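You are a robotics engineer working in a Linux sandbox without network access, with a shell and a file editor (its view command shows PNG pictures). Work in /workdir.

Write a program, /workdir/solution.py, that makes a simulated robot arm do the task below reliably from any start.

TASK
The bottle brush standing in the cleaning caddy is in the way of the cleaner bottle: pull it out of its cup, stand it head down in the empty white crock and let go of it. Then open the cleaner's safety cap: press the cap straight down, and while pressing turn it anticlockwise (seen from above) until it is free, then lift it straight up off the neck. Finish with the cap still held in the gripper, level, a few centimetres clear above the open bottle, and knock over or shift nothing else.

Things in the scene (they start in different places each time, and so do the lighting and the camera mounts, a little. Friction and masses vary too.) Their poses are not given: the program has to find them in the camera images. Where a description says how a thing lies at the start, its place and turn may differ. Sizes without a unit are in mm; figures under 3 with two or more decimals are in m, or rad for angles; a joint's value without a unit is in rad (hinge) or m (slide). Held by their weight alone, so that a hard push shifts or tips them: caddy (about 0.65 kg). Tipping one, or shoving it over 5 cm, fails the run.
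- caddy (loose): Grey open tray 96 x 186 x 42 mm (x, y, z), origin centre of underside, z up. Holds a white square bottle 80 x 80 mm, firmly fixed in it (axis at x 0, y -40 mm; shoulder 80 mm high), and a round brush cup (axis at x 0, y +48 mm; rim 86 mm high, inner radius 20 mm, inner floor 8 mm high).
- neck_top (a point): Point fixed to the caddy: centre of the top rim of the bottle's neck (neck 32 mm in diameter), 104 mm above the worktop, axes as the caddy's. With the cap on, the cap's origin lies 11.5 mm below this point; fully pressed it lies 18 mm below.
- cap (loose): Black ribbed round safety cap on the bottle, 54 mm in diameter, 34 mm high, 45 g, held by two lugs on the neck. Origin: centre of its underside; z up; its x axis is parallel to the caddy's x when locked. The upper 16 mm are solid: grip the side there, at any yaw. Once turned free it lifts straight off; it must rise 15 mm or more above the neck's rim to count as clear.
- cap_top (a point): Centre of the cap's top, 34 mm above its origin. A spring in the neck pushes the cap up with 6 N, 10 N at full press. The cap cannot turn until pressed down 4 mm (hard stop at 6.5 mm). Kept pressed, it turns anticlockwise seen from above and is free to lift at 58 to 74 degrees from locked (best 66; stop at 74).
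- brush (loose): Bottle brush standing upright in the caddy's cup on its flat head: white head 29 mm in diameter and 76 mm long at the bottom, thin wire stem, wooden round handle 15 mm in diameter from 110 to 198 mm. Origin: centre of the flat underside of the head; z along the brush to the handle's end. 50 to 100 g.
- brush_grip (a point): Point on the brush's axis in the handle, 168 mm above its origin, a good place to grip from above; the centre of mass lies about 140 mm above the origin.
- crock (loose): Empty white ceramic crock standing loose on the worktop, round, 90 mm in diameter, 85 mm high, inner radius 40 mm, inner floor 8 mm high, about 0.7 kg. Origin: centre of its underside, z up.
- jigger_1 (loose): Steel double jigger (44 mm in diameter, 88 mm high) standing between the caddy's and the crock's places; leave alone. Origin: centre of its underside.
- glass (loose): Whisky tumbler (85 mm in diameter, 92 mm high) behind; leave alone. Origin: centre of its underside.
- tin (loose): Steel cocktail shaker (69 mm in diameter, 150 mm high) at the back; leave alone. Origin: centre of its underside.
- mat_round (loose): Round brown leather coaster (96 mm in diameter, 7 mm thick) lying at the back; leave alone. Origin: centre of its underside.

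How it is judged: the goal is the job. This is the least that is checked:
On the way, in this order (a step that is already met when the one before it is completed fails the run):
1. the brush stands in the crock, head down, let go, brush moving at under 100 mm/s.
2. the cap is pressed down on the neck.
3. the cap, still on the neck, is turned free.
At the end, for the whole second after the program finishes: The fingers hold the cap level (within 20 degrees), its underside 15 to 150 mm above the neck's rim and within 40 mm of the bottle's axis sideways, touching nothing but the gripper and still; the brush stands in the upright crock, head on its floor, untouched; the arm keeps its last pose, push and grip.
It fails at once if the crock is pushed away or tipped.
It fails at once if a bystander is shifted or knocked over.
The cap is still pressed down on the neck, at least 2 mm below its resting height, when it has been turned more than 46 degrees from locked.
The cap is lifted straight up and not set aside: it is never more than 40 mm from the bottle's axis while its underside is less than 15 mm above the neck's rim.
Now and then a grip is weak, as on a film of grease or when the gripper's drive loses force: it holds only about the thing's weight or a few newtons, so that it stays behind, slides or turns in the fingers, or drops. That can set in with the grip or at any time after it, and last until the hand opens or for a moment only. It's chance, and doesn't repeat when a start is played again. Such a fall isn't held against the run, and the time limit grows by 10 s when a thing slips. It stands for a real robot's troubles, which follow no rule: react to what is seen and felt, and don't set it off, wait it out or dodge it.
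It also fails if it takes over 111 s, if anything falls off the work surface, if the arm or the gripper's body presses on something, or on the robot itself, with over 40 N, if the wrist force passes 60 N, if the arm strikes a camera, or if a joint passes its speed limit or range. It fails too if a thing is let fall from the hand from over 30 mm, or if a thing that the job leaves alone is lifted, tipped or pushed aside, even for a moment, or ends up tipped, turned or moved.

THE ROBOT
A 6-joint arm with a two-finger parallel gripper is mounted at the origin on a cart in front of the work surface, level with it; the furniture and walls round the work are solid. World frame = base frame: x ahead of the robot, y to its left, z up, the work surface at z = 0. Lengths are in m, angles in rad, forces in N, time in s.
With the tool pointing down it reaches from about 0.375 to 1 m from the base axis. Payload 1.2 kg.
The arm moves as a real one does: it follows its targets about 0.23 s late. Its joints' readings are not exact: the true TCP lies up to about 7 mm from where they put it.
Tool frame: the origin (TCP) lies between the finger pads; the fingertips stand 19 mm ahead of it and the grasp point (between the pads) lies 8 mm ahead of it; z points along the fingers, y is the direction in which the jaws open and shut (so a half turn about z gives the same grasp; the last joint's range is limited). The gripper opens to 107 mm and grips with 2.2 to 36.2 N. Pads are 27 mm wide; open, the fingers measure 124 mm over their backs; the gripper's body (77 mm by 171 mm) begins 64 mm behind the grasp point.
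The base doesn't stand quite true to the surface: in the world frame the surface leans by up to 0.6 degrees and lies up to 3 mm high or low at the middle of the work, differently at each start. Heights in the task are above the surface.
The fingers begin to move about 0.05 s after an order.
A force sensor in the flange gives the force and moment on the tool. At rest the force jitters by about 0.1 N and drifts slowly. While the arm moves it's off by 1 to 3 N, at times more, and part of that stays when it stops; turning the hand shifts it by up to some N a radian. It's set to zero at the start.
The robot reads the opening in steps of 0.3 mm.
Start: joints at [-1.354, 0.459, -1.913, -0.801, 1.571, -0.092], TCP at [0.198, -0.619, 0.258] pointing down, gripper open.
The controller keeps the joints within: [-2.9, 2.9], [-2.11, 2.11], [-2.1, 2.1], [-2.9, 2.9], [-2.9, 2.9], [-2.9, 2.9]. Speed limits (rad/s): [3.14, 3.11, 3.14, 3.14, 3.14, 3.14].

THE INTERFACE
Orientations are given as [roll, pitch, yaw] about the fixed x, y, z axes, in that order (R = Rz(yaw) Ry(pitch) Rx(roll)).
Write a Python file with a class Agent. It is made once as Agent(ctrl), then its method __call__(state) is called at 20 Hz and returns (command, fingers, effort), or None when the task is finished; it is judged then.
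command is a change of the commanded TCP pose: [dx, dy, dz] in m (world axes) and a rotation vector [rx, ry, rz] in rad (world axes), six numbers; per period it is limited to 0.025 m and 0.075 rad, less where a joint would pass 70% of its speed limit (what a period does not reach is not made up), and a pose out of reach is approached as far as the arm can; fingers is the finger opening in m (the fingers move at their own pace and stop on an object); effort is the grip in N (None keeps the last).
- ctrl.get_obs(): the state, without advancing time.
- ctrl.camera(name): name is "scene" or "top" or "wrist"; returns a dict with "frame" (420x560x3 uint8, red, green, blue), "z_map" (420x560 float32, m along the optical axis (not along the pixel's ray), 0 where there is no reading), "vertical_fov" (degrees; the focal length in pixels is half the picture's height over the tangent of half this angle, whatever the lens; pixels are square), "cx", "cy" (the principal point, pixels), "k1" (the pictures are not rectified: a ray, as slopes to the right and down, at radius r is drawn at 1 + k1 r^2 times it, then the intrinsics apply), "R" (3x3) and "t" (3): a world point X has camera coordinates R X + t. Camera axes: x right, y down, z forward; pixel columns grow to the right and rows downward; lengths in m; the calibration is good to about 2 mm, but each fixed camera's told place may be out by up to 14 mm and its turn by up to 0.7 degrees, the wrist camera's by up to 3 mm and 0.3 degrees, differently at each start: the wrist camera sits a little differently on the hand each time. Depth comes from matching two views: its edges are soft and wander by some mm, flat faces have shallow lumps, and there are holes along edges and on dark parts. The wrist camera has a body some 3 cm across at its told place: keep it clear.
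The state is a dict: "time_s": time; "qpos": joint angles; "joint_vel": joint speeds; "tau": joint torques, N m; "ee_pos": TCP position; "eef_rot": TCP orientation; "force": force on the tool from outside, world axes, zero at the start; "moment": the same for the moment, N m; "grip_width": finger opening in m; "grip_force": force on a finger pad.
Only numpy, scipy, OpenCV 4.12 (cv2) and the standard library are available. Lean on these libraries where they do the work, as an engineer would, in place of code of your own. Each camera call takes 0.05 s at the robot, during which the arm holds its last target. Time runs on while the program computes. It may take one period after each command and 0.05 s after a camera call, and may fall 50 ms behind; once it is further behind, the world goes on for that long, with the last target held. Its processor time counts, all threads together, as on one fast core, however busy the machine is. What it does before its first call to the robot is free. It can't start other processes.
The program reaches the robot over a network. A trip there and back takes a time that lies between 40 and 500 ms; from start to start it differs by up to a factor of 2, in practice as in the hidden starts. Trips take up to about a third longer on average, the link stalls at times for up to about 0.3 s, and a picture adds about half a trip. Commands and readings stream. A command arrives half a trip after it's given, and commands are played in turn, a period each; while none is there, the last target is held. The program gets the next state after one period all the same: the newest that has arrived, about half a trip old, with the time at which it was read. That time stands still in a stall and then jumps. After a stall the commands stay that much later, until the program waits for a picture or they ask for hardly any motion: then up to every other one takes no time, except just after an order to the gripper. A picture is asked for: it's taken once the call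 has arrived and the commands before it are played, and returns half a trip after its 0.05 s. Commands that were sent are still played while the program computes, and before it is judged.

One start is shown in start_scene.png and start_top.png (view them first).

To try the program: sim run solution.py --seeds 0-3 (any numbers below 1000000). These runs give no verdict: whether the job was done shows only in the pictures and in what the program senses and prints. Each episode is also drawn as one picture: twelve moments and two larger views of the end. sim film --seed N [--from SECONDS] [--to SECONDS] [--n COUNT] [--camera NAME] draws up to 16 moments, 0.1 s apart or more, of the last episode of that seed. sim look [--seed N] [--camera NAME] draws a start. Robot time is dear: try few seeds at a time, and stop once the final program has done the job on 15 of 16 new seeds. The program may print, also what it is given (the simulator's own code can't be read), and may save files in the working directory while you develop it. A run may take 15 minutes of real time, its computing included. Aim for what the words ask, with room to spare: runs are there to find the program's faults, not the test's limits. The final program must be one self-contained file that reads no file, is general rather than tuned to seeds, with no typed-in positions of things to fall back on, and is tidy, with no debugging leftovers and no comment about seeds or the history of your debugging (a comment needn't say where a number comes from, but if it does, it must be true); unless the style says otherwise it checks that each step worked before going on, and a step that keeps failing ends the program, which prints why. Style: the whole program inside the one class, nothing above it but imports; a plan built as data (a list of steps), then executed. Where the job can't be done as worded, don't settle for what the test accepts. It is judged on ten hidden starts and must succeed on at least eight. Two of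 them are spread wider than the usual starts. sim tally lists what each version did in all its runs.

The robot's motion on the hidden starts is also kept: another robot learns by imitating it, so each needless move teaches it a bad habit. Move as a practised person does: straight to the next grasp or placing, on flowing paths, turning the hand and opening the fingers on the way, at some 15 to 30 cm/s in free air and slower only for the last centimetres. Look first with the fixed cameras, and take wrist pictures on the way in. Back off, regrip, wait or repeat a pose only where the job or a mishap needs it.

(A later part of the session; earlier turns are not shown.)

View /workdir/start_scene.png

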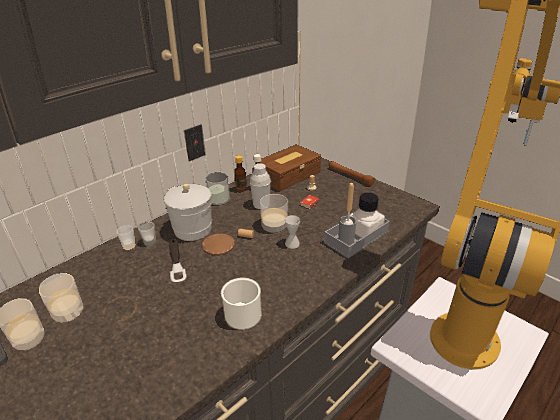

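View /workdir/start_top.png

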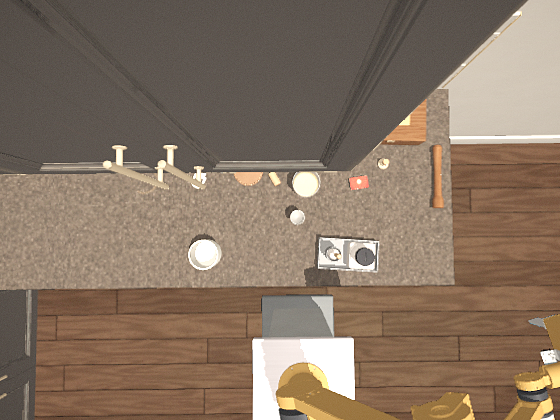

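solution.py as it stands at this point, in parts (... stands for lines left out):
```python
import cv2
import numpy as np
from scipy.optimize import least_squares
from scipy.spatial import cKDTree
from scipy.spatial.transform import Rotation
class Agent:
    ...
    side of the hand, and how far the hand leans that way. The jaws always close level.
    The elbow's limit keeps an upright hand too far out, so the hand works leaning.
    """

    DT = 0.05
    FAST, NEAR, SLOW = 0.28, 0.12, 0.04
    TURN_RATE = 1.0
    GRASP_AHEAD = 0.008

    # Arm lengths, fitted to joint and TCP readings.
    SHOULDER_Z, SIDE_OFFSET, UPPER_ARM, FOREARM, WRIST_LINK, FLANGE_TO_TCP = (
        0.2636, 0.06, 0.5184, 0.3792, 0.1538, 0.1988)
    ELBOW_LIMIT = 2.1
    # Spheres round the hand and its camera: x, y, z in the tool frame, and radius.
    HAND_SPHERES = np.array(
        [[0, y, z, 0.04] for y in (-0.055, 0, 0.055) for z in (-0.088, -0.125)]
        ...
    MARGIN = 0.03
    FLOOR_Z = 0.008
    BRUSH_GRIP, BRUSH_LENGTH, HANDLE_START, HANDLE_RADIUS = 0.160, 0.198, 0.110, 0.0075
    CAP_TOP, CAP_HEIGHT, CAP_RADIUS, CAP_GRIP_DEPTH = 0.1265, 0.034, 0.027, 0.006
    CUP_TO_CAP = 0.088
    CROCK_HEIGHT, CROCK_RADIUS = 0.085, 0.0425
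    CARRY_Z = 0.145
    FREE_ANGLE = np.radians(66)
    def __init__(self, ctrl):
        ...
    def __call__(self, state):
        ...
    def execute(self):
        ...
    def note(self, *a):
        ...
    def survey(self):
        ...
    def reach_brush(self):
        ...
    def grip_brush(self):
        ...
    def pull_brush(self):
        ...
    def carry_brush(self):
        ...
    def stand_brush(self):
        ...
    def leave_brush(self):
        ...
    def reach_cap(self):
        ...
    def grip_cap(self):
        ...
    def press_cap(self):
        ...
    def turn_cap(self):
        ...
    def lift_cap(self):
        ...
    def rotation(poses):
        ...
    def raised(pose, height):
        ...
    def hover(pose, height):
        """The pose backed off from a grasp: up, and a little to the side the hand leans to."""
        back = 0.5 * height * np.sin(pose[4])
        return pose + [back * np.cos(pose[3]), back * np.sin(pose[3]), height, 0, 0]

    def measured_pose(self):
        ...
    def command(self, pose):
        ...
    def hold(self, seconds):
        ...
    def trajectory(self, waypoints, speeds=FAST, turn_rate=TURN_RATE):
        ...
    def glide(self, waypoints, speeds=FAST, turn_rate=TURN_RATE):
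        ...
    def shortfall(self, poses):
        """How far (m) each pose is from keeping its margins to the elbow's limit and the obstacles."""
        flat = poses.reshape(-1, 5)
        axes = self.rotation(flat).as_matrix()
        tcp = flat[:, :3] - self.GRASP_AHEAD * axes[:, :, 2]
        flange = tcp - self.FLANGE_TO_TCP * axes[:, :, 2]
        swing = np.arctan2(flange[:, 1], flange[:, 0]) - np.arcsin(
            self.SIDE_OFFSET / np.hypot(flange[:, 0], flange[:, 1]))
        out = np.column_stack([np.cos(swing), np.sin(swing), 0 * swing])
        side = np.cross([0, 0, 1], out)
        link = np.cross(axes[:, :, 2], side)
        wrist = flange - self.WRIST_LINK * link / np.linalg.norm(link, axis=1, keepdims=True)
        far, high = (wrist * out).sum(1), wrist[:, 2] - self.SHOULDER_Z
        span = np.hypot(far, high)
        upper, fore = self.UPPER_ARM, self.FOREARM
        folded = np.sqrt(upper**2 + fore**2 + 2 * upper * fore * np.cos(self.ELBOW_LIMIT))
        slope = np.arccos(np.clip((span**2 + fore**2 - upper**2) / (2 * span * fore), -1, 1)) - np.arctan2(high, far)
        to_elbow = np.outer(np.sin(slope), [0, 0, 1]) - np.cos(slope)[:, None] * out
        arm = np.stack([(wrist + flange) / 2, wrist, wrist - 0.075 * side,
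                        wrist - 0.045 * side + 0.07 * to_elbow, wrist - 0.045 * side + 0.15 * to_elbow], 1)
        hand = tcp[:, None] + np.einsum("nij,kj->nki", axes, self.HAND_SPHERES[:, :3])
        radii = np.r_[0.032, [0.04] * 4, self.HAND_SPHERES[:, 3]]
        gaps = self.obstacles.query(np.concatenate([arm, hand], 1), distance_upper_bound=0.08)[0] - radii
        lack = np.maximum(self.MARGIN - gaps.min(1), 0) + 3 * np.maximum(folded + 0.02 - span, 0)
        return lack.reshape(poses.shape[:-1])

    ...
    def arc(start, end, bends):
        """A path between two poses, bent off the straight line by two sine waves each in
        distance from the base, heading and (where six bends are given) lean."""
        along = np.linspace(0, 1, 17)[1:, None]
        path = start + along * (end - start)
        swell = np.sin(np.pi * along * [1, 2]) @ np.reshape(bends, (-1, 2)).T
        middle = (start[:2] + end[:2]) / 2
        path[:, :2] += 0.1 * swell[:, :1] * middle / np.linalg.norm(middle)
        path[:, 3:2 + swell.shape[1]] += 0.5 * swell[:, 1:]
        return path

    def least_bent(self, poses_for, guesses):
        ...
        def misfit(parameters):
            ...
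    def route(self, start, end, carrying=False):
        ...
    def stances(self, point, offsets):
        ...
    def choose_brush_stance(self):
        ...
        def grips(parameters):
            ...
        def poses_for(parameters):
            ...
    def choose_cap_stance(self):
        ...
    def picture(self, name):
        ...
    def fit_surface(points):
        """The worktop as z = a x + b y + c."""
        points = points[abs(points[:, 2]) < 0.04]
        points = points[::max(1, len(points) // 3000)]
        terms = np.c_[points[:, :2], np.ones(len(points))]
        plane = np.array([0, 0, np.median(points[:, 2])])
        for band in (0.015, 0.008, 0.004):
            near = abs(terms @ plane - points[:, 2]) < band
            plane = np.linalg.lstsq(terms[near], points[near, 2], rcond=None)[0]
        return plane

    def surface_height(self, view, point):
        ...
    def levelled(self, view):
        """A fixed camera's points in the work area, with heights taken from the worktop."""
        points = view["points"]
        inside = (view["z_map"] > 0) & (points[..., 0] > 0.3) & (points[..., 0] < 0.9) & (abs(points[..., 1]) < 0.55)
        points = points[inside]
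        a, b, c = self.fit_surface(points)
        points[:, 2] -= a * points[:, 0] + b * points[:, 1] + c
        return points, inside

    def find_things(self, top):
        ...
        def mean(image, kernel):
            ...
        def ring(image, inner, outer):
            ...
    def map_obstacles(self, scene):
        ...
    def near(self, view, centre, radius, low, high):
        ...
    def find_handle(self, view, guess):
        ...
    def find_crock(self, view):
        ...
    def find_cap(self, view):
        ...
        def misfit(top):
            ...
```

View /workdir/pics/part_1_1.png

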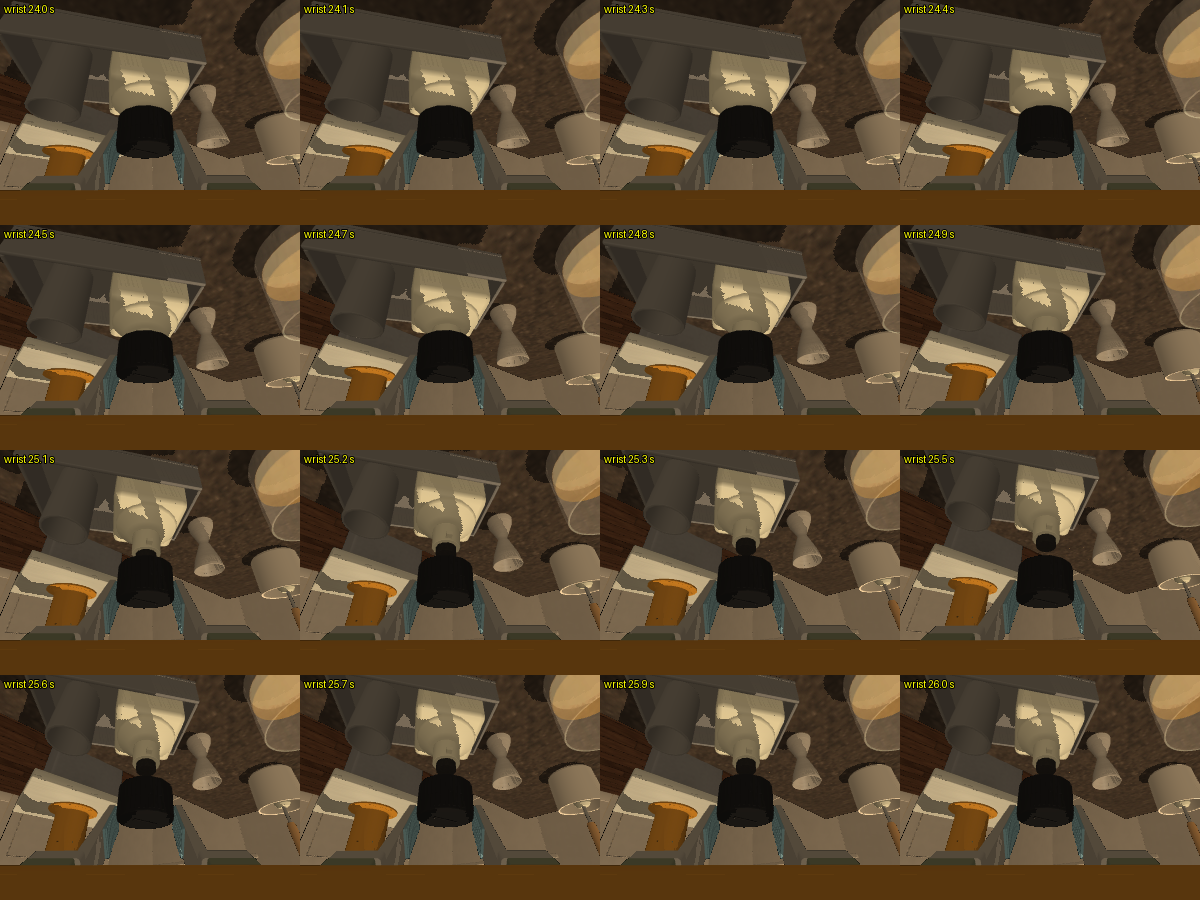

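```bash
cd /workdir; cp solution.py dev/v1_solution.py; cat > solution.py <<'E'
import cv2
import numpy as np
from scipy.optimize import least_squares
from scipy.spatial import cKDTree
from scipy.spatial.transform import Rotation


class Agent:
    """Stands the brush in the crock, then presses, turns and lifts the safety cap.

    A hand pose is [x, y, z, heading, lean]: the grasp point, the direction of the camera's
    side of the hand, and how far the hand leans that way. The jaws always close level.
    The elbow's limit keeps an upright hand too far out, so the hand works leaning.

    A step is a generator of commands. It returns nothing if it worked, and otherwise why not.
    """

    # Motion.
    DT, ARM_LAG = 0.05, 0.3
    FAST, NEAR, TURN_RATE = 0.28, 0.12, 1.0
    BUMP_FORCE = 25.0
    TRIES = 4
    UP = np.array([0.0, 0.0, 1.0])

    # The arm (lengths fitted to its joint and TCP readings) and the hand.
    SHOULDER_Z, SIDE_OFFSET, UPPER_ARM, FOREARM = 0.2636, 0.06, 0.5184, 0.3792
    WRIST_LINK, WRIST_TO_TCP, ELBOW_LIMIT = 0.1538, 0.1988, 2.1
    GRASP_AHEAD = 0.008
    # Spheres round the hand, its camera and the last joint: x, y, z in the tool frame, and radius.
    HAND_SPHERES = np.array([[0, y, z, 0.04] for y in (-0.055, 0, 0.055) for z in (-0.088, -0.125)]
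                            + [[0.072, 0, -0.138, 0.022], [0, 0, -0.2, 0.045]])
    MARGIN = 0.03

    # The things. HANDLE_FROM is where the wood begins to show in depth, above the brush's origin.
    FLOOR_Z, CROCK_RADIUS, CUP_TO_CAP = 0.008, 0.0425, 0.088
    HANDLE_FROM, HANDLE_RADIUS, BRUSH_LENGTH = 0.116, 0.0075, 0.198
    CAP_TOP, CAP_HEIGHT, CAP_RADIUS, NECK_TOP = 0.1265, 0.034, 0.027, 0.104
    CAP_TRAVEL, FREE_FROM, FREE_BEST = 0.0065, np.radians(58), np.radians(66)

    # How they are handled.
    BRUSH_GRIP, BRUSH_EFFORT, BRUSH_HOVER, CARRY_Z = 0.160, 16.0, 0.078, 0.145
    CAP_GRIP, CAP_EFFORT, CAP_HOVER, CAP_CLEAR = 0.008, 36.0, 0.05, 0.04
    PRESS_FORCE, PRESS_GIVE = 14.0, 0.002

    def __init__(self, ctrl):
        self.ctrl = ctrl
        self.state = self.pose = None
        self.opening, self.effort = 0.107, self.BRUSH_EFFORT
        self.trip = 0.0
        self.mount = self.camera_slip = None
        self.turned = self.turn_doubt = 0.0
        self.plan = [
            # step, what to do if it fails, the step to go on from after that
            (self.survey, None, self.survey),
            (self.go_to_brush, None, self.go_to_brush),
            (self.line_up_on_brush, self.search_brush, self.go_to_brush),
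            (self.grip_brush, self.let_go, self.go_to_brush),
            (self.pull_brush_out, self.put_brush_back, self.go_to_brush),
            (self.carry_brush, self.search_brush, self.go_to_brush),
            (self.stand_brush, self.search_brush, self.go_to_brush),
            (self.leave_brush, self.search_brush, self.go_to_brush),
            (self.go_to_cap, None, self.go_to_cap),
            (self.line_up_on_cap, None, self.go_to_cap),
            (self.grip_cap, self.let_go, self.line_up_on_cap),
            (self.press_cap, self.let_go, self.line_up_on_cap),
            (self.turn_cap, self.let_go, self.line_up_on_cap),
            (self.lift_cap, self.put_cap_back, self.line_up_on_cap),
        ]
        self.commands = self.execute()

    def __call__(self, state):
        self.state = state
        return next(self.commands, None)

    def execute(self):
        self.pose = self.measured_pose()
        steps = [step for step, _, _ in self.plan]
        failures = [0] * len(steps)
        index = 0
        while index < len(steps):
            step, remedy, resume = self.plan[index]
            problem = yield from step()
            if not problem:
                index += 1
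                continue
            failures[index] += 1
            print(f"{self.state['time_s']:.1f} s, {step.__name__}: {problem}")
            if failures[index] == self.TRIES:
                print(f"Giving up: {step.__name__} keeps failing.")
                return
            problem = (yield from remedy()) if remedy else None
            if problem:
                print(f"Giving up: {problem}.")
                return
            index = steps.index(resume)
        print(f"{self.state['time_s']:.1f} s, done: the brush stands in the crock and the cap is held clear.")

    # ---- The brush ----

    def survey(self):
        top = self.ctrl.camera("top")
        asked = self.ctrl.get_obs()["time_s"]
        scene = self.ctrl.camera("scene")
        # A picture takes a trip and a half, and one period.
        self.trip = np.clip((self.ctrl.get_obs()["time_s"] - asked - self.DT) / 1.5, 0.05, 0.6)
        if not self.find_things(self.unproject(top)):
            yield from self.hold(0.2)
            return "the caddy and the crock are not both in view"
        self.map_obstacles(self.unproject(scene))
        if not self.choose_brush_stance():
            return "the brush cannot be carried within the arm's reach and clear of the furniture"

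    def go_to_brush(self):
        self.opening = 0.08
        grip = np.r_[self.brush + self.BRUSH_GRIP * self.UP, self.pick_stance]
        return (yield from self.travel(self.hover(grip, self.BRUSH_HOVER)))

    def line_up_on_brush(self):
        view = self.wrist_picture()
        found = self.find_brush(view, self.brush + 0.155 * self.UP)
        if found is None or found[1][2] < 0.9:
            return "the brush does not stand here"
        origin, axis = found
        upright = axis[2] > np.cos(0.07)
        if upright:
            origin, axis = origin + 0.155 * (axis - self.UP), self.UP
        origin[2] = self.surface_height(view, origin) + self.FLOOR_Z
        if self.camera_slip is None:
            self.camera_slip = np.r_[(origin - self.brush)[:2], 0]
            self.cap, self.crock = self.cap + self.camera_slip, self.crock + self.camera_slip
        self.brush = origin
        # The closing jaws right a brush that leans towards one of them.
        jaws = self.rotation(self.pose).apply([0, 1, 0])
        sideways = axis @ jaws
        self.brush_axis = (axis - sideways * jaws) / np.sqrt(1 - sideways**2)
        self.opening = min(0.045 + 2 * abs(sideways) * self.BRUSH_LENGTH, 0.107)
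        grip = np.r_[origin + self.BRUSH_GRIP * self.brush_axis, self.pose[3:]]
        yield from self.glide([self.hover(grip, 0.045), self.raised(grip, 0.008), grip], [0.15, 0.15, 0.06])
        yield from self.hold(0.1)

    def grip_brush(self):
        return (yield from self.grip(2 * self.HANDLE_RADIUS, self.BRUSH_EFFORT))

    def pull_brush_out(self):
        self.pick_pose, self.held = self.pose, self.BRUSH_GRIP
        out = self.pose + np.r_[0.085 * self.brush_axis, 0, 0]
        clear = self.raised(out, self.CARRY_Z - self.FLOOR_Z - 0.085)
        problem = yield from self.glide([out, clear], 0.22, watch=self.dropped)
        problem = problem or self.check_brush_in_hand(self.wrist_picture())
        if not problem and self.held > self.BRUSH_GRIP + 0.012:
            problem = "the brush is sliding out of the fingers"
        return problem

    def carry_brush(self):
        above = np.r_[self.crock + (self.CARRY_Z - 0.01 + self.held) * self.UP, self.place_stance[0], self.pose[4]]
        problem = yield from self.travel(above, carrying=True)
        if problem:
            return problem
        view = self.wrist_picture()
        crock = self.find_crock(view)
        if crock is None:
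            return "the crock is not where it was seen"
        self.crock = crock
        return self.check_brush_in_hand(view)

    def stand_brush(self):
        down = np.r_[self.crock + (self.FLOOR_Z + self.held) * self.UP, self.pose[3], self.pose[4] + self.brush_tilt]
        return (yield from self.set_brush_down(down))

    def leave_brush(self):
        self.opening = 0.08
        yield from self.hold(0.2)
        yield from self.glide([self.hover(self.pose, self.BRUSH_HOVER + self.BRUSH_GRIP - self.held)], 0.2)
        if not self.in_crock(self.find_brush(self.wrist_picture(), self.crock + 0.16 * self.UP)):
            return "the brush does not stand in the crock"
        standing = self.crock + np.outer(np.arange(0.09, 0.21, 0.02), self.UP)
        self.obstacles = cKDTree(np.vstack([self.obstacles.data, standing]))

    def set_brush_down(self, down):
        """Lowers the brush until the floor under it is felt."""
        path = [self.raised(down, min(0.09, self.pose[2] - down[2])), self.raised(down, 0.01), self.raised(down, -0.0015)]
        unloaded = self.state["force"][2]
        for pose in self.trajectory(path, [0.15, 0.2, 0.03]):
            if self.dropped():
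                return self.dropped()
            if self.measured_pose()[2] > down[2] + 0.06:
                unloaded += 0.3 * (self.state["force"][2] - unloaded)
            elif self.state["force"][2] > unloaded + 6:
                break
            yield self.command(pose)
        else:
            for _ in range(3):
                if (yield from self.settle(lambda: self.state["force"][2] > unloaded + 2)):
                    break
                yield from self.glide([self.raised(self.pose, -0.002)])
        # Whatever was commanded beyond the floor is taken back, so that the fingers open unloaded.
        beyond = self.measured_pose()[2] - self.pose[2]
        if beyond > 0.006 and self.state["force"][2] > unloaded + 6:
            yield from self.settle()
            yield from self.glide([self.raised(self.pose, self.measured_pose()[2] - self.pose[2])])
        return self.dropped()

    def check_brush_in_hand(self, view):
        """Measures how far below the grasp point the brush now ends, and its tilt about the jaws' axis."""
        found = None if self.dropped() else self.find_brush(view, view["grasp"])
        if found is None:
            return "the brush is no longer in the fingers"
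        origin, axis = found
        held = (view["grasp"] - origin) @ axis
        if abs(held - self.held) > 0.005:
            self.held = held
        tilt = -np.arcsin(axis[:2] @ [np.cos(self.pose[3]), np.sin(self.pose[3])])
        self.brush_tilt = tilt if abs(tilt) > 0.045 else 0.0

    def in_crock(self, found):
        if found is None:
            return False
        offset = found[0] - self.crock
        return np.hypot(*offset[:2]) < self.CROCK_RADIUS and offset[2] < 0.025 and found[1][2] > 0.75

    def put_brush_back(self):
        if not self.dropped():
            yield from self.set_brush_down(self.raised(self.pick_pose, self.held - self.BRUSH_GRIP))
        yield from self.let_go()

    def search_brush(self):
        yield from self.let_go()
        return "the brush is lost"

    # ---- The cap ----

    def go_to_cap(self):
        if not self.choose_cap_stance():
            return "the cap is out of reach"
        self.opening = 0.085
        grip = np.r_[self.cap - self.CAP_GRIP * self.UP, self.cap_stance + [self.turned, 0]]
        return (yield from self.travel(self.hover(grip, self.CAP_HOVER)))

    def line_up_on_cap(self):
        view = self.wrist_picture()
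        found = self.find_cap(view, self.cap)
        if found is None:
            return "the cap is not on the bottle"
        self.cap, self.cap_floor = found[0], self.surface_height(view, found[0])
        grip = np.r_[self.cap - self.CAP_GRIP * self.UP, self.cap_stance + [self.turned, 0]]
        self.opening = 0.075
        height = np.clip(self.pose[2] - grip[2], 0, 0.028)
        yield from self.glide([self.hover(grip, height), self.raised(grip, height / 5), grip], [self.NEAR, self.NEAR, 0.04])
        yield from self.hold(0.15)

    def grip_cap(self):
        problem = yield from self.grip(2 * self.CAP_RADIUS, self.CAP_EFFORT)
        self.unloaded = self.state["force"][2], self.state["moment"]
        self.grip_z = self.measured_pose()[2]
        return problem

    def pressing(self):
        return self.state["force"][2] - self.unloaded[0]

    def cap_is_free(self):
        return self.turned > self.FREE_BEST - 0.05

    def press_cap(self):
        if self.cap_is_free():
            return None
        stop = self.grip_z - self.CAP_TRAVEL - max(self.cap[2] - self.cap_floor - self.CAP_TOP - 0.002, 0)
        yield from self.glide([self.raised(self.pose, stop - self.PRESS_GIVE - self.pose[2])], 0.02)
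        for _ in range(3):
            at_stop = yield from self.settle(lambda: self.pressing() > self.PRESS_FORCE)
            if at_stop and self.measured_pose()[2] < stop + 0.002:
                return None
            if self.pressing() < 7:
                break
            yield from self.glide([self.raised(self.pose, -0.0008)])
        return f"the cap does not go down to its stop ({self.pressing():.0f} N)"

    def turn_cap(self):
        if self.cap_is_free():
            return None
        zero = self.pose[3] - self.turned
        reached = self.turned

        def trouble():
            nonlocal reached
            if self.pressing() < 9:
                return "the cap slipped in the fingers"
            reached = self.measured_pose()[3] - zero
            # The moment about the tool's own axis is not disturbed by forces at the grasp point.
            along = Rotation.from_euler("xyz", self.state["eef_rot"]).apply(self.UP)
            if (self.state["moment"] - self.unloaded[1]) @ along / -along[2] > 0.45:
                return "the cap resists turning"

        def keep_pressing():
            return np.clip(self.pressing() - np.clip(self.pressing(), self.PRESS_FORCE, 25), -3, 3) * 1.5e-5

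        end = self.pose + [0, 0, 0, self.FREE_BEST - self.turned, 0]
        problem = None
        for pose in self.trajectory([end], turn_rate=0.3 if self.turn_doubt else 0.8):
            pose[2] = self.pose[2] + keep_pressing()
            yield self.command(pose)
            problem = trouble()
            if problem:
                break
        problem = problem or (yield from self.settle(trouble, 0.2))
        if not problem:
            self.turned = self.FREE_BEST
        elif self.pressing() >= 9 and reached + self.turn_doubt > self.FREE_FROM:
            # The cap had got further than was known, and has met its end stop.
            yield from self.glide([self.pose - [0, 0, 0, 0.12, 0]], turn_rate=0.5)
            self.cap_stance[0], self.turned, problem = self.pose[3] - self.FREE_BEST, self.FREE_BEST, None
        else:
            self.turn_doubt += self.pose[3] - zero - reached + 0.01
            self.turned = max(reached - 0.03, 0)
        return problem

    def lift_cap(self):
        self.seat_pose = self.raised(self.pose, self.grip_z - self.pose[2])
        rise = self.cap_floor + self.NECK_TOP + self.CAP_CLEAR + self.CAP_HEIGHT - self.cap[2]
        path = [self.raised(self.seat_pose, 0.012), self.raised(self.seat_pose, rise)]

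        def trouble():
            if self.pressing() < -7:
                self.turned, self.turn_doubt = self.FREE_BEST - 0.35, 0.35
                return "the cap is still locked"
            return self.dropped()

        problem = yield from self.glide(path, [0.02 if self.turn_doubt else 0.05, self.NEAR], watch=trouble)
        if problem:
            return problem
        # A cap found lower than it was gripped is looked at again, to see if it still slides.
        drop = -self.CAP_GRIP
        for _ in range(2):
            yield from self.hold(0.2)
            view = self.wrist_picture()
            found = self.find_cap(view, view["grasp"] + self.CAP_GRIP * self.UP)
            if found is None or self.dropped():
                return "the cap is no longer in the fingers"
            (top, axis), before = found, drop
            drop = view["grasp"][2] - top[2]
            if axis[2] < np.cos(0.2):
                return "the cap has tilted in the fingers"
            if abs(drop - before) < (0.003 if before == -self.CAP_GRIP else 0.0007):
                break
        else:
            return "the cap keeps sliding in the fingers"
        if drop + self.CAP_GRIP > 0.008:
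            yield from self.glide([self.raised(self.pose, drop + self.CAP_GRIP)], self.NEAR)

    def put_cap_back(self):
        if not self.dropped():
            yield from self.glide([self.raised(self.seat_pose, min(0.02, self.pose[2] - self.seat_pose[2]))], self.NEAR)
        yield from self.let_go()

    # ---- The fingers ----

    def grip(self, width, effort):
        self.opening, self.effort = 0.0, effort
        yield from self.settle(lambda: self.state["grip_force"] > 0.7 * effort, 0.8)
        yield from self.hold(0.05)
        if abs(self.state["grip_width"] - width) > 0.004:
            return f"the fingers closed to {1000 * self.state['grip_width']:.0f} mm"
        if self.state["grip_force"] < 0.5 * effort:
            return "the grip is weak"

    def dropped(self):
        return "the fingers are empty" if self.state["grip_width"] < 0.009 else None

    def let_go(self):
        self.opening = 0.08
        yield from self.hold(0.2)
        yield from self.settle(lambda: self.state["grip_width"] > 0.07, 0.8)

    # ---- Moving ----

    @staticmethod
    def rotation(poses):
        angles = np.stack([np.full_like(poses[..., 3], np.pi), poses[..., 4], poses[..., 3]], -1)
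        return Rotation.from_euler("xyz", angles)

    @staticmethod
    def raised(pose, height):
        return pose + [0, 0, height, 0, 0]

    @staticmethod
    def hover(pose, height):
        """The pose backed off from a grasp: up, and a little to the side the hand leans to."""
        back = 0.5 * height * np.sin(pose[4])
        return pose + [back * np.cos(pose[3]), back * np.sin(pose[3]), height, 0, 0]

    def measured_pose(self):
        angles = self.state["eef_rot"]
        point = self.state["ee_pos"] + Rotation.from_euler("xyz", angles).apply(self.GRASP_AHEAD * self.UP)
        return np.r_[point, angles[2], angles[1]]

    def command(self, pose):
        old, new = self.rotation(self.pose), self.rotation(pose)
        ahead = self.GRASP_AHEAD * self.UP
        shift = pose[:3] - self.pose[:3] - new.apply(ahead) + old.apply(ahead)
        self.pose = pose.copy()
        return np.r_[shift, (new * old.inv()).as_rotvec()], self.opening, self.effort

    def hold(self, seconds):
        for _ in range(round(seconds / self.DT)):
            yield self.command(self.pose)

    def settle(self, watch=lambda: None, lag=ARM_LAG):
        """Holds still until the readings show the last command's effect, or the watch reports something."""
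        until = self.state["time_s"] + self.trip + lag
        while not watch():
            moving = abs(self.state["joint_vel"]).max() > 0.04
            if self.state["time_s"] > until + (0.5 if moving else 0):
                return None
            yield self.command(self.pose)
        return watch()

    def trajectory(self, waypoints, speeds=FAST, turn_rate=TURN_RATE):
        """One pose a period through the waypoints, with the corners and both ends eased."""
        points = np.vstack([self.pose, waypoints])
        legs = np.diff(points, axis=0)
        spans = np.maximum(np.linalg.norm(legs[:, :3], axis=1) / speeds,
                           np.linalg.norm(legs[:, 3:], axis=1) / turn_rate)
        times = np.r_[0, np.cumsum(spans + 1e-6)]
        window = np.hanning(9 if times[-1] > 0.5 else 6)[1:-1]
        ticks = np.arange(2 - len(window), np.ceil(times[-1] / self.DT) + len(window)) * self.DT
        return np.column_stack([np.convolve(np.interp(ticks, times, column), window / window.sum(), "valid")
                                for column in points.T])

    def glide(self, waypoints, speeds=FAST, turn_rate=TURN_RATE, watch=lambda: None):
        for pose in self.trajectory(waypoints, speeds, turn_rate):
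            yield self.command(pose)
            problem = watch()
            if problem:
                return problem

    def travel(self, goal, carrying=False):
        """Moves through free air on the least bent path that keeps the margins."""
        start, force = self.pose, self.state["force"]
        span = np.linalg.norm(goal[:3] - start[:3])
        arch = np.outer(np.sin(np.linspace(0, np.pi, 17)[1:]), [0, 0, 0 if carrying else min(0.02, span / 10), 0, 0])
        guesses = [np.array([out, 0, 0, 0, lean, 0])[:4 if carrying else 6]
                   for out in (-0.5, 0, 0.5, 1, 1.5) for lean in (0, 0.6)]
        bends = self.least_bent(lambda bends: self.arc(start, goal, bends) + arch, guesses)
        if bends is None:
            return "there is no clear path"

        def trouble():
            if np.linalg.norm(self.state["force"] - force) > self.BUMP_FORCE:
                return "the hand met something"
            return self.dropped() if carrying else None

        return (yield from self.glide(self.arc(start, goal, bends) + arch, watch=trouble))

    # ---- Reach and clearance ----

    def shortfall(self, poses):
        """How far (m) each pose is from keeping its margins to the elbow's limit and the obstacles."""
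        flat = poses.reshape(-1, 5)
        axes = self.rotation(flat).as_matrix()
        tcp = flat[:, :3] - self.GRASP_AHEAD * axes[:, :, 2]
        last_joint = tcp - self.WRIST_TO_TCP * axes[:, :, 2]
        swing = (np.arctan2(last_joint[:, 1], last_joint[:, 0])
                 - np.arcsin(self.SIDE_OFFSET / np.hypot(last_joint[:, 0], last_joint[:, 1])))
        out = np.column_stack([np.cos(swing), np.sin(swing), np.zeros_like(swing)])
        side = np.cross(self.UP, out)
        link = np.cross(axes[:, :, 2], side)
        wrist = last_joint - self.WRIST_LINK * link / np.linalg.norm(link, axis=1, keepdims=True)
        far, high = (wrist * out).sum(1), wrist[:, 2] - self.SHOULDER_Z
        span, upper, fore = np.hypot(far, high), self.UPPER_ARM, self.FOREARM
        folded = np.sqrt(upper**2 + fore**2 + 2 * upper * fore * np.cos(self.ELBOW_LIMIT))
        slope = np.arccos(np.clip((span**2 + fore**2 - upper**2) / (2 * span * fore), -1, 1)) - np.arctan2(high, far)
        to_elbow = np.outer(np.sin(slope), self.UP) - np.cos(slope)[:, None] * out
        arm = np.stack([(wrist + last_joint) / 2, wrist, wrist - 0.075 * side,
                        wrist - 0.045 * side + 0.07 * to_elbow, wrist - 0.045 * side + 0.15 * to_elbow], 1)
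        hand = tcp[:, None] + np.einsum("nij,kj->nki", axes, self.HAND_SPHERES[:, :3])
        radii = np.r_[0.032, [0.04] * 4, self.HAND_SPHERES[:, 3]]
        gaps = self.obstacles.query(np.concatenate([arm, hand], 1), distance_upper_bound=0.08)[0] - radii
        lack = np.maximum(self.MARGIN - gaps.min(1), 0) + 2 * np.maximum(folded + 0.02 - span, 0)
        return lack.reshape(poses.shape[:-1])

    @staticmethod
    def arc(start, end, bends):
        """A path between two poses, bent off the straight line by two sine waves each in
        distance from the base, heading and (where six bends are given) lean."""
        along = np.linspace(0, 1, 17)[1:, None]
        path = start + along * (end - start)
        swell = np.sin(np.pi * along * [1, 2]) @ np.reshape(bends, (-1, 2)).T
        middle = (start[:2] + end[:2]) / 2
        path[:, :2] += 0.1 * swell[:, :1] * middle / np.linalg.norm(middle)
        path[:, 3:2 + swell.shape[1]] += 0.5 * swell[:, 1:]
        return path

    def least_bent(self, poses_for, guesses):
        """The smallest parameters for which the poses keep their margins, or None."""
        def misfit(parameters):
            return np.r_[parameters, 150 * self.shortfall(poses_for(parameters))]

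        best = min(guesses, key=lambda parameters: np.sum(misfit(parameters)**2))
        if misfit(best).any():
            best = least_squares(misfit, best + 0.01, diff_step=1e-3, ftol=0.01, max_nfev=15).x
        return best if self.shortfall(poses_for(best)).max() < self.MARGIN else None

    def stances(self, point, offsets):
        """A grid of headings and leans for work at a point, and their costs. The offsets span that work."""
        turns, leans = np.meshgrid(np.radians(np.arange(-60, 61, 15)), np.radians(np.arange(15, 66, 5)))
        stances = np.stack([np.arctan2(point[1], point[0]) + turns, leans], -1)
        poses = np.concatenate([np.broadcast_to(point, turns.shape + (3,)), stances], -1)
        lack = self.shortfall(poses[:, :, None] + np.array(offsets)).max(-1)
        return stances, 50 * lack + 0.5 * leans + 0.1 * abs(turns)

    def choose_brush_stance(self):
        """Chooses one lean, and a heading at either end, to suit the pick, the carry and the placing."""
        lifts = np.outer([0, 0.06, self.CARRY_Z - self.FLOOR_Z], [0, 0, 1, 0, 0])
        ends = np.array([self.brush, self.crock]) + self.BRUSH_GRIP * self.UP
        outward = np.arctan2(ends[:, 1], ends[:, 0])
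        easy_lean, lean_scale = 0.5, 0.3

        def grips(parameters):
            return np.c_[ends, outward + parameters[:2], np.full(2, easy_lean + lean_scale * parameters[2])]

        def poses_for(parameters):
            pick, place = grips(parameters)[:, None] + lifts
            return np.vstack([pick, place, self.arc(pick[-1], place[-1], parameters[3:])])

        (picks, pick_costs), (places, place_costs) = (self.stances(end, lifts) for end in ends)
        guesses = [np.r_[picks[row, pick_costs[row].argmin(), 0] - outward[0],
                         places[row, place_costs[row].argmin(), 0] - outward[1],
                         (picks[row, 0, 1] - easy_lean) / lean_scale, out, 0, 0, 0]
                   for row in range(len(picks)) for out in (-0.5, 0)]
        best = self.least_bent(poses_for, guesses)
        if best is not None:
            self.pick_stance, self.place_stance = grips(best)[:, 3:]
        return best is not None

    def choose_cap_stance(self):
        """Chooses the lean, and the heading to start from, for the whole turn and the lift."""
        half = self.FREE_BEST / 2
        sweep = [[0, 0, -0.015, turn, 0] for turn in (-half, 0, half)] + [[0, 0, 0.05, half, 0]]
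        stances, costs = self.stances(self.cap, sweep)
        middle = stances.reshape(-1, 2)[costs.argmin()]
        self.cap_stance = middle - [half, 0]
        return self.shortfall(np.r_[self.cap, middle] + sweep).max() < self.MARGIN

    # ---- Seeing ----

    @staticmethod
    def unproject(picture):
        """Adds to a picture each pixel's world point, and whether its depth is sound."""
        depth = picture["z_map"]
        rows, columns = depth.shape
        focal = float(rows / 2 / np.tan(np.radians(picture["vertical_fov"]) / 2))
        drawn_x = (np.arange(columns, dtype=np.float32)[None] - float(picture["cx"])) / focal
        drawn_y = (np.arange(rows, dtype=np.float32)[:, None] - float(picture["cy"])) / focal
        drawn_r2, scale = drawn_x**2 + drawn_y**2, 1
        for _ in range(5):
            scale = 1 + float(picture["k1"]) * drawn_r2 / scale**2
        local = np.dstack([drawn_x / scale * depth, drawn_y / scale * depth, depth])
        eye = -picture["t"] @ picture["R"]
        patch = np.ones((3, 3), np.uint8)
        spread = cv2.dilate(depth, patch) - cv2.erode(np.where(depth > 0, depth, np.float32(9)), patch)
        return dict(picture, eye=eye, points=cv2.transform(local, np.c_[picture["R"].T, eye]),
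                    sound=(depth > 0) & (spread < 0.025 * depth))

    def wrist_picture(self):
        """A wrist picture, with the grasp point at the moment it was taken."""
        view = self.unproject(self.ctrl.camera("wrist"))
        self.state = self.ctrl.get_obs()
        # The camera is turned about the jaws' axis only, which is its own x.
        axes = view["R"].T @ Rotation.from_euler("xz", [self.CAMERA_TILT, -np.pi / 2]).as_matrix().T
        tcp = view["eye"] - axes @ self.CAMERA_PLACE
        view["grasp"] = tcp + self.GRASP_AHEAD * axes[:, 2]
        local = cv2.transform(view["points"], np.c_[axes.T, -tcp @ axes])
        view["sound"] &= local[..., 2] > -0.045
        if self.mount is None:
            # The open pads' faces lie either side of the tool's axis, which shows the mount's sideways error.
            pads = local[view["sound"] & (abs(local[..., 0]) < 0.008) & (abs(local[..., 2] + 0.007) < 0.018), 1]
            left, right = (pads[abs(pads - sign * self.state["grip_width"] / 2) < 0.007] for sign in (-1, 1))
            self.mount = (np.median(left) + np.median(right)) / 2 if min(len(left), len(right)) > 10 else None
        view["points"] -= np.float32((self.mount or 0) * axes[:, 1])
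        return view

    @staticmethod
    def fit_surface(points):
        """The worktop as z = a x + b y + c."""
        points = points[abs(points[:, 2]) < 0.04]
        points = points[::max(1, len(points) // 3000)]
        terms = np.c_[points[:, :2], np.ones(len(points))]
        plane = np.array([0, 0, np.median(points[:, 2])])
        for band in (0.015, 0.008, 0.004):
            near = abs(terms @ plane - points[:, 2]) < band
            plane = np.linalg.lstsq(terms[near], points[near, 2], rcond=None)[0]
        return plane

    def surface_height(self, view, point):
        return self.fit_surface(view["points"][self.within(view, point, 0.2, -0.04, 0.04)]) @ [point[0], point[1], 1]

    @staticmethod
    def within(view, centre, radius, low, high):
        x, y, z = np.moveaxis(view["points"], -1, 0)
        return view["sound"] & ((x - float(centre[0]))**2 + (y - float(centre[1]))**2 < radius**2) & (z > low) & (z < high)

    def levelled(self, view):
        """A fixed camera's points in the work area, with heights taken from the worktop."""
        points = view["points"]
        inside = (view["z_map"] > 0) & (abs(points[..., 0] - 0.6) < 0.3) & (abs(points[..., 1]) < 0.55)
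        points = points[inside]
        a, b, c = self.fit_surface(points)
        points[:, 2] -= a * points[:, 0] + b * points[:, 1] + c
        return points, inside

    def find_things(self, top):
        """Finds the cap, the brush's cup and the crock by their rings of height and brightness from above."""
        points, inside = self.levelled(top)
        low = (points[:, 2] > -0.03) & (points[:, 2] < 0.22) & (points[:, 0] < 0.72)
        points, grey = points[low], top["frame"][inside][low].mean(1)
        cell, corner, shape = 0.005, np.array([0.28, -0.56]), (90, 225)
        index = np.ravel_multi_index(np.rint((points[:, :2] - corner) / cell).astype(int).T, shape)
        count = np.bincount(index, minlength=np.prod(shape))
        seen = (count > 0).reshape(shape).astype(np.float32)
        height, light = ((np.bincount(index, values, len(count)) / np.maximum(count, 1)).reshape(shape).astype(np.float32)
                         for values in (points[:, 2], 0.0003 * grey))
        radius = np.hypot(*np.mgrid[-15:16, -15:16]) * cell

        def ring(image, inner, outer):
            kernel = ((radius >= inner) & (radius < outer)).astype(np.float32)
            return cv2.filter2D(image, -1, kernel) / np.maximum(cv2.filter2D(seen, -1, kernel), kernel.sum() / 2)

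        cap_misfit = (abs(ring(height, 0, 0.018) - self.CAP_TOP) + abs(ring(height, 0.03, 0.04) - 0.08)
                      + abs(ring(height, 0.055, 0.07) - 0.02) + ring(light, 0, 0.02) - ring(light, 0.03, 0.04))
        cap = np.array(np.unravel_index(cap_misfit.argmin(), shape))
        angles = np.radians(np.arange(0, 360, 3))
        cups = cap + np.c_[np.cos(angles), np.sin(angles)] * self.CUP_TO_CAP / cell
        cells = tuple(np.clip(np.rint(cups).astype(int), 0, np.array(shape) - 1).T)
        cup_score = (ring(np.minimum(height, 0.09), 0, 0.022) + ring(light, 0.025, 0.045))[cells]
        crock_score = (ring(height, 0.035, 0.048) - ring(height, 0, 0.025) - ring(height, 0.058, 0.075)
                       + ring(light, 0, 0.045) - ring(light, 0.052, 0.07))
        crock = np.array(np.unravel_index(crock_score.argmax(), shape))
        self.cap = np.r_[corner + cap * cell, self.CAP_TOP]
        self.brush = np.r_[corner + cups[cup_score.argmax()] * cell, self.FLOOR_Z]
        self.crock = np.r_[corner + crock * cell, 0]
        return cap_misfit.min() < 0.06 and crock_score.max() > 0.02

    def map_obstacles(self, scene):
        points, inside = self.levelled(scene)
        points = points[scene["sound"][inside] & (points[:, 2] > 0.03) & (points[:, 2] < 0.75) & (points[:, 0] > 0.34)]
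        points = points[(np.linalg.norm(points[:, :2] - self.brush[:2], axis=1) > 0.06) | (points[:, 2] < 0.09)]
        cell, shape, origin = 0.012, (100, 100, 100), np.array([0, 50, 0])
        codes, counts = np.unique(np.ravel_multi_index((np.rint(points / cell).astype(int) + origin).T, shape),
                                  return_counts=True)
        points = (np.column_stack(np.unravel_index(codes[counts > 2], shape)) - origin) * cell
        # The wall cabinet's underside is hidden from the camera: it runs back from the lower front edge.
        overhead = points[(points[:, 2] > 0.35) & (points[:, 0] < 0.75)]
        edge = overhead[overhead[:, 2] <= overhead[:, 2].min(initial=1) + 2.5 * cell]
        self.obstacles = cKDTree(np.vstack([points] + [edge + [depth, 0, 0] for depth in np.arange(0.02, 0.2, 0.02)]))

    def find_brush(self, view, near):
        """The origin and axis of a standing or hanging brush whose handle is near a point, or None."""
        red, blue = (view["frame"][..., channel].astype(np.float32) for channel in (0, 2))
        wood = self.within(view, near, 0.09, near[2] - 0.1, near[2] + 0.07) & (blue < 0.7 * red)
        _, labels, stats, _ = cv2.connectedComponentsWithStats(wood.astype(np.uint8))
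        if stats[1:, cv2.CC_STAT_AREA].max(initial=0) < 150:
            return None
        handle = (labels == 1 + stats[1:, cv2.CC_STAT_AREA].argmax()).astype(np.uint8)
        core = cv2.erode(cv2.morphologyEx(handle, cv2.MORPH_CLOSE, np.ones((3, 3))), np.ones((5, 5))) & handle
        points, face = view["points"][handle > 0], view["points"][core > 0].astype(float)
        if len(face) < 30:
            return None
        middle = face.mean(0)
        axis = np.linalg.svd(face - middle, full_matrices=False)[2][0]
        axis *= np.sign(axis[2])
        away = np.cross(axis, np.cross(middle - view["eye"], axis))
        middle += 0.9 * self.HANDLE_RADIUS * away / np.linalg.norm(away)
        low, high = np.percentile((points - middle) @ axis, [0.5, 99.5])
        return (middle + (low - self.HANDLE_FROM) * axis, axis) if 0.05 < high - low < 0.11 else None

    def find_crock(self, view):
        """The centre of the crock's underside, from a circle fitted to its wall, or None."""
        wall = view["points"][self.within(view, self.crock, 0.075, 0.03, 0.08)][::4, :2]
        if len(wall) < 50:
            return None
        fit = least_squares(lambda centre: np.linalg.norm(wall - centre, axis=1) - self.CROCK_RADIUS, self.crock[:2],
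                            loss="cauchy", f_scale=0.004)
        return np.r_[fit.x, self.surface_height(view, fit.x)] if np.median(abs(fit.fun)) < 0.006 else None

    def find_cap(self, view, near):
        """The centre of the cap's top and its axis, from a cylinder fitted to the dark points, or None."""
        dark = self.within(view, near, 0.06, near[2] - 0.034, near[2] + 0.03) & (view["frame"].max(2) < 100)
        points = view["points"][dark].astype(float)
        points = points[::max(1, len(points) // 700)]
        if len(points) < 100:
            return None

        def axis(parameters):
            direction = np.r_[30 * parameters[3:], 1]
            return direction / np.linalg.norm(direction)

        def misfit(parameters):
            offsets = points - parameters[:3]
            up = offsets @ axis(parameters)
            return np.maximum(np.linalg.norm(offsets - np.outer(up, axis(parameters)), axis=1) - self.CAP_RADIUS, up)

        middle = np.median(points[:, :2], axis=0)
        away = (middle - view["eye"][:2]) / np.linalg.norm(middle - view["eye"][:2])
        guess = np.r_[middle + 0.015 * away, np.percentile(points[:, 2], 95), 0, 0]
        fit = least_squares(misfit, guess, loss="cauchy", f_scale=0.0015, max_nfev=40)
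        return (fit.x[:3], axis(fit.x)) if np.median(abs(fit.fun)) < 0.0015 else None
E
python3 - <<'E'
s=open('/workdir/solution.py').read()
s=s.replace("    GRASP_AHEAD = 0.008\n","    GRASP_AHEAD = 0.008\n    CAMERA_PLACE, CAMERA_TILT = np.array([0.07205, 0.00256, -0.1383]), 0.2643\n")
open('/workdir/solution.py','w').write(s)
import numpy as np
from scipy.spatial.transform import Rotation as R
print(np.arcsin(.26119)); print(R.from_euler("xz",[0.2643,np.pi/2]).as_matrix(), R.from_euler("xz",[-0.2643,np.pi/2]).as_matrix())
E
```

```text
0.26425479112978273
[[ 1.66533454e-16 -9.65275601e-01  2.61233639e-01]
 [ 1.00000000e+00  1.66533454e-16 -2.77555756e-17]
 [ 0.00000000e+00  2.61233639e-01  9.65275601e-01]] [[ 1.66533454e-16 -9.65275601e-01 -2.61233639e-01]
 [ 1.00000000e+00  1.66533454e-16  2.77555756e-17]
 [ 0.00000000e+00 -2.61233639e-01  9.65275601e-01]]
```

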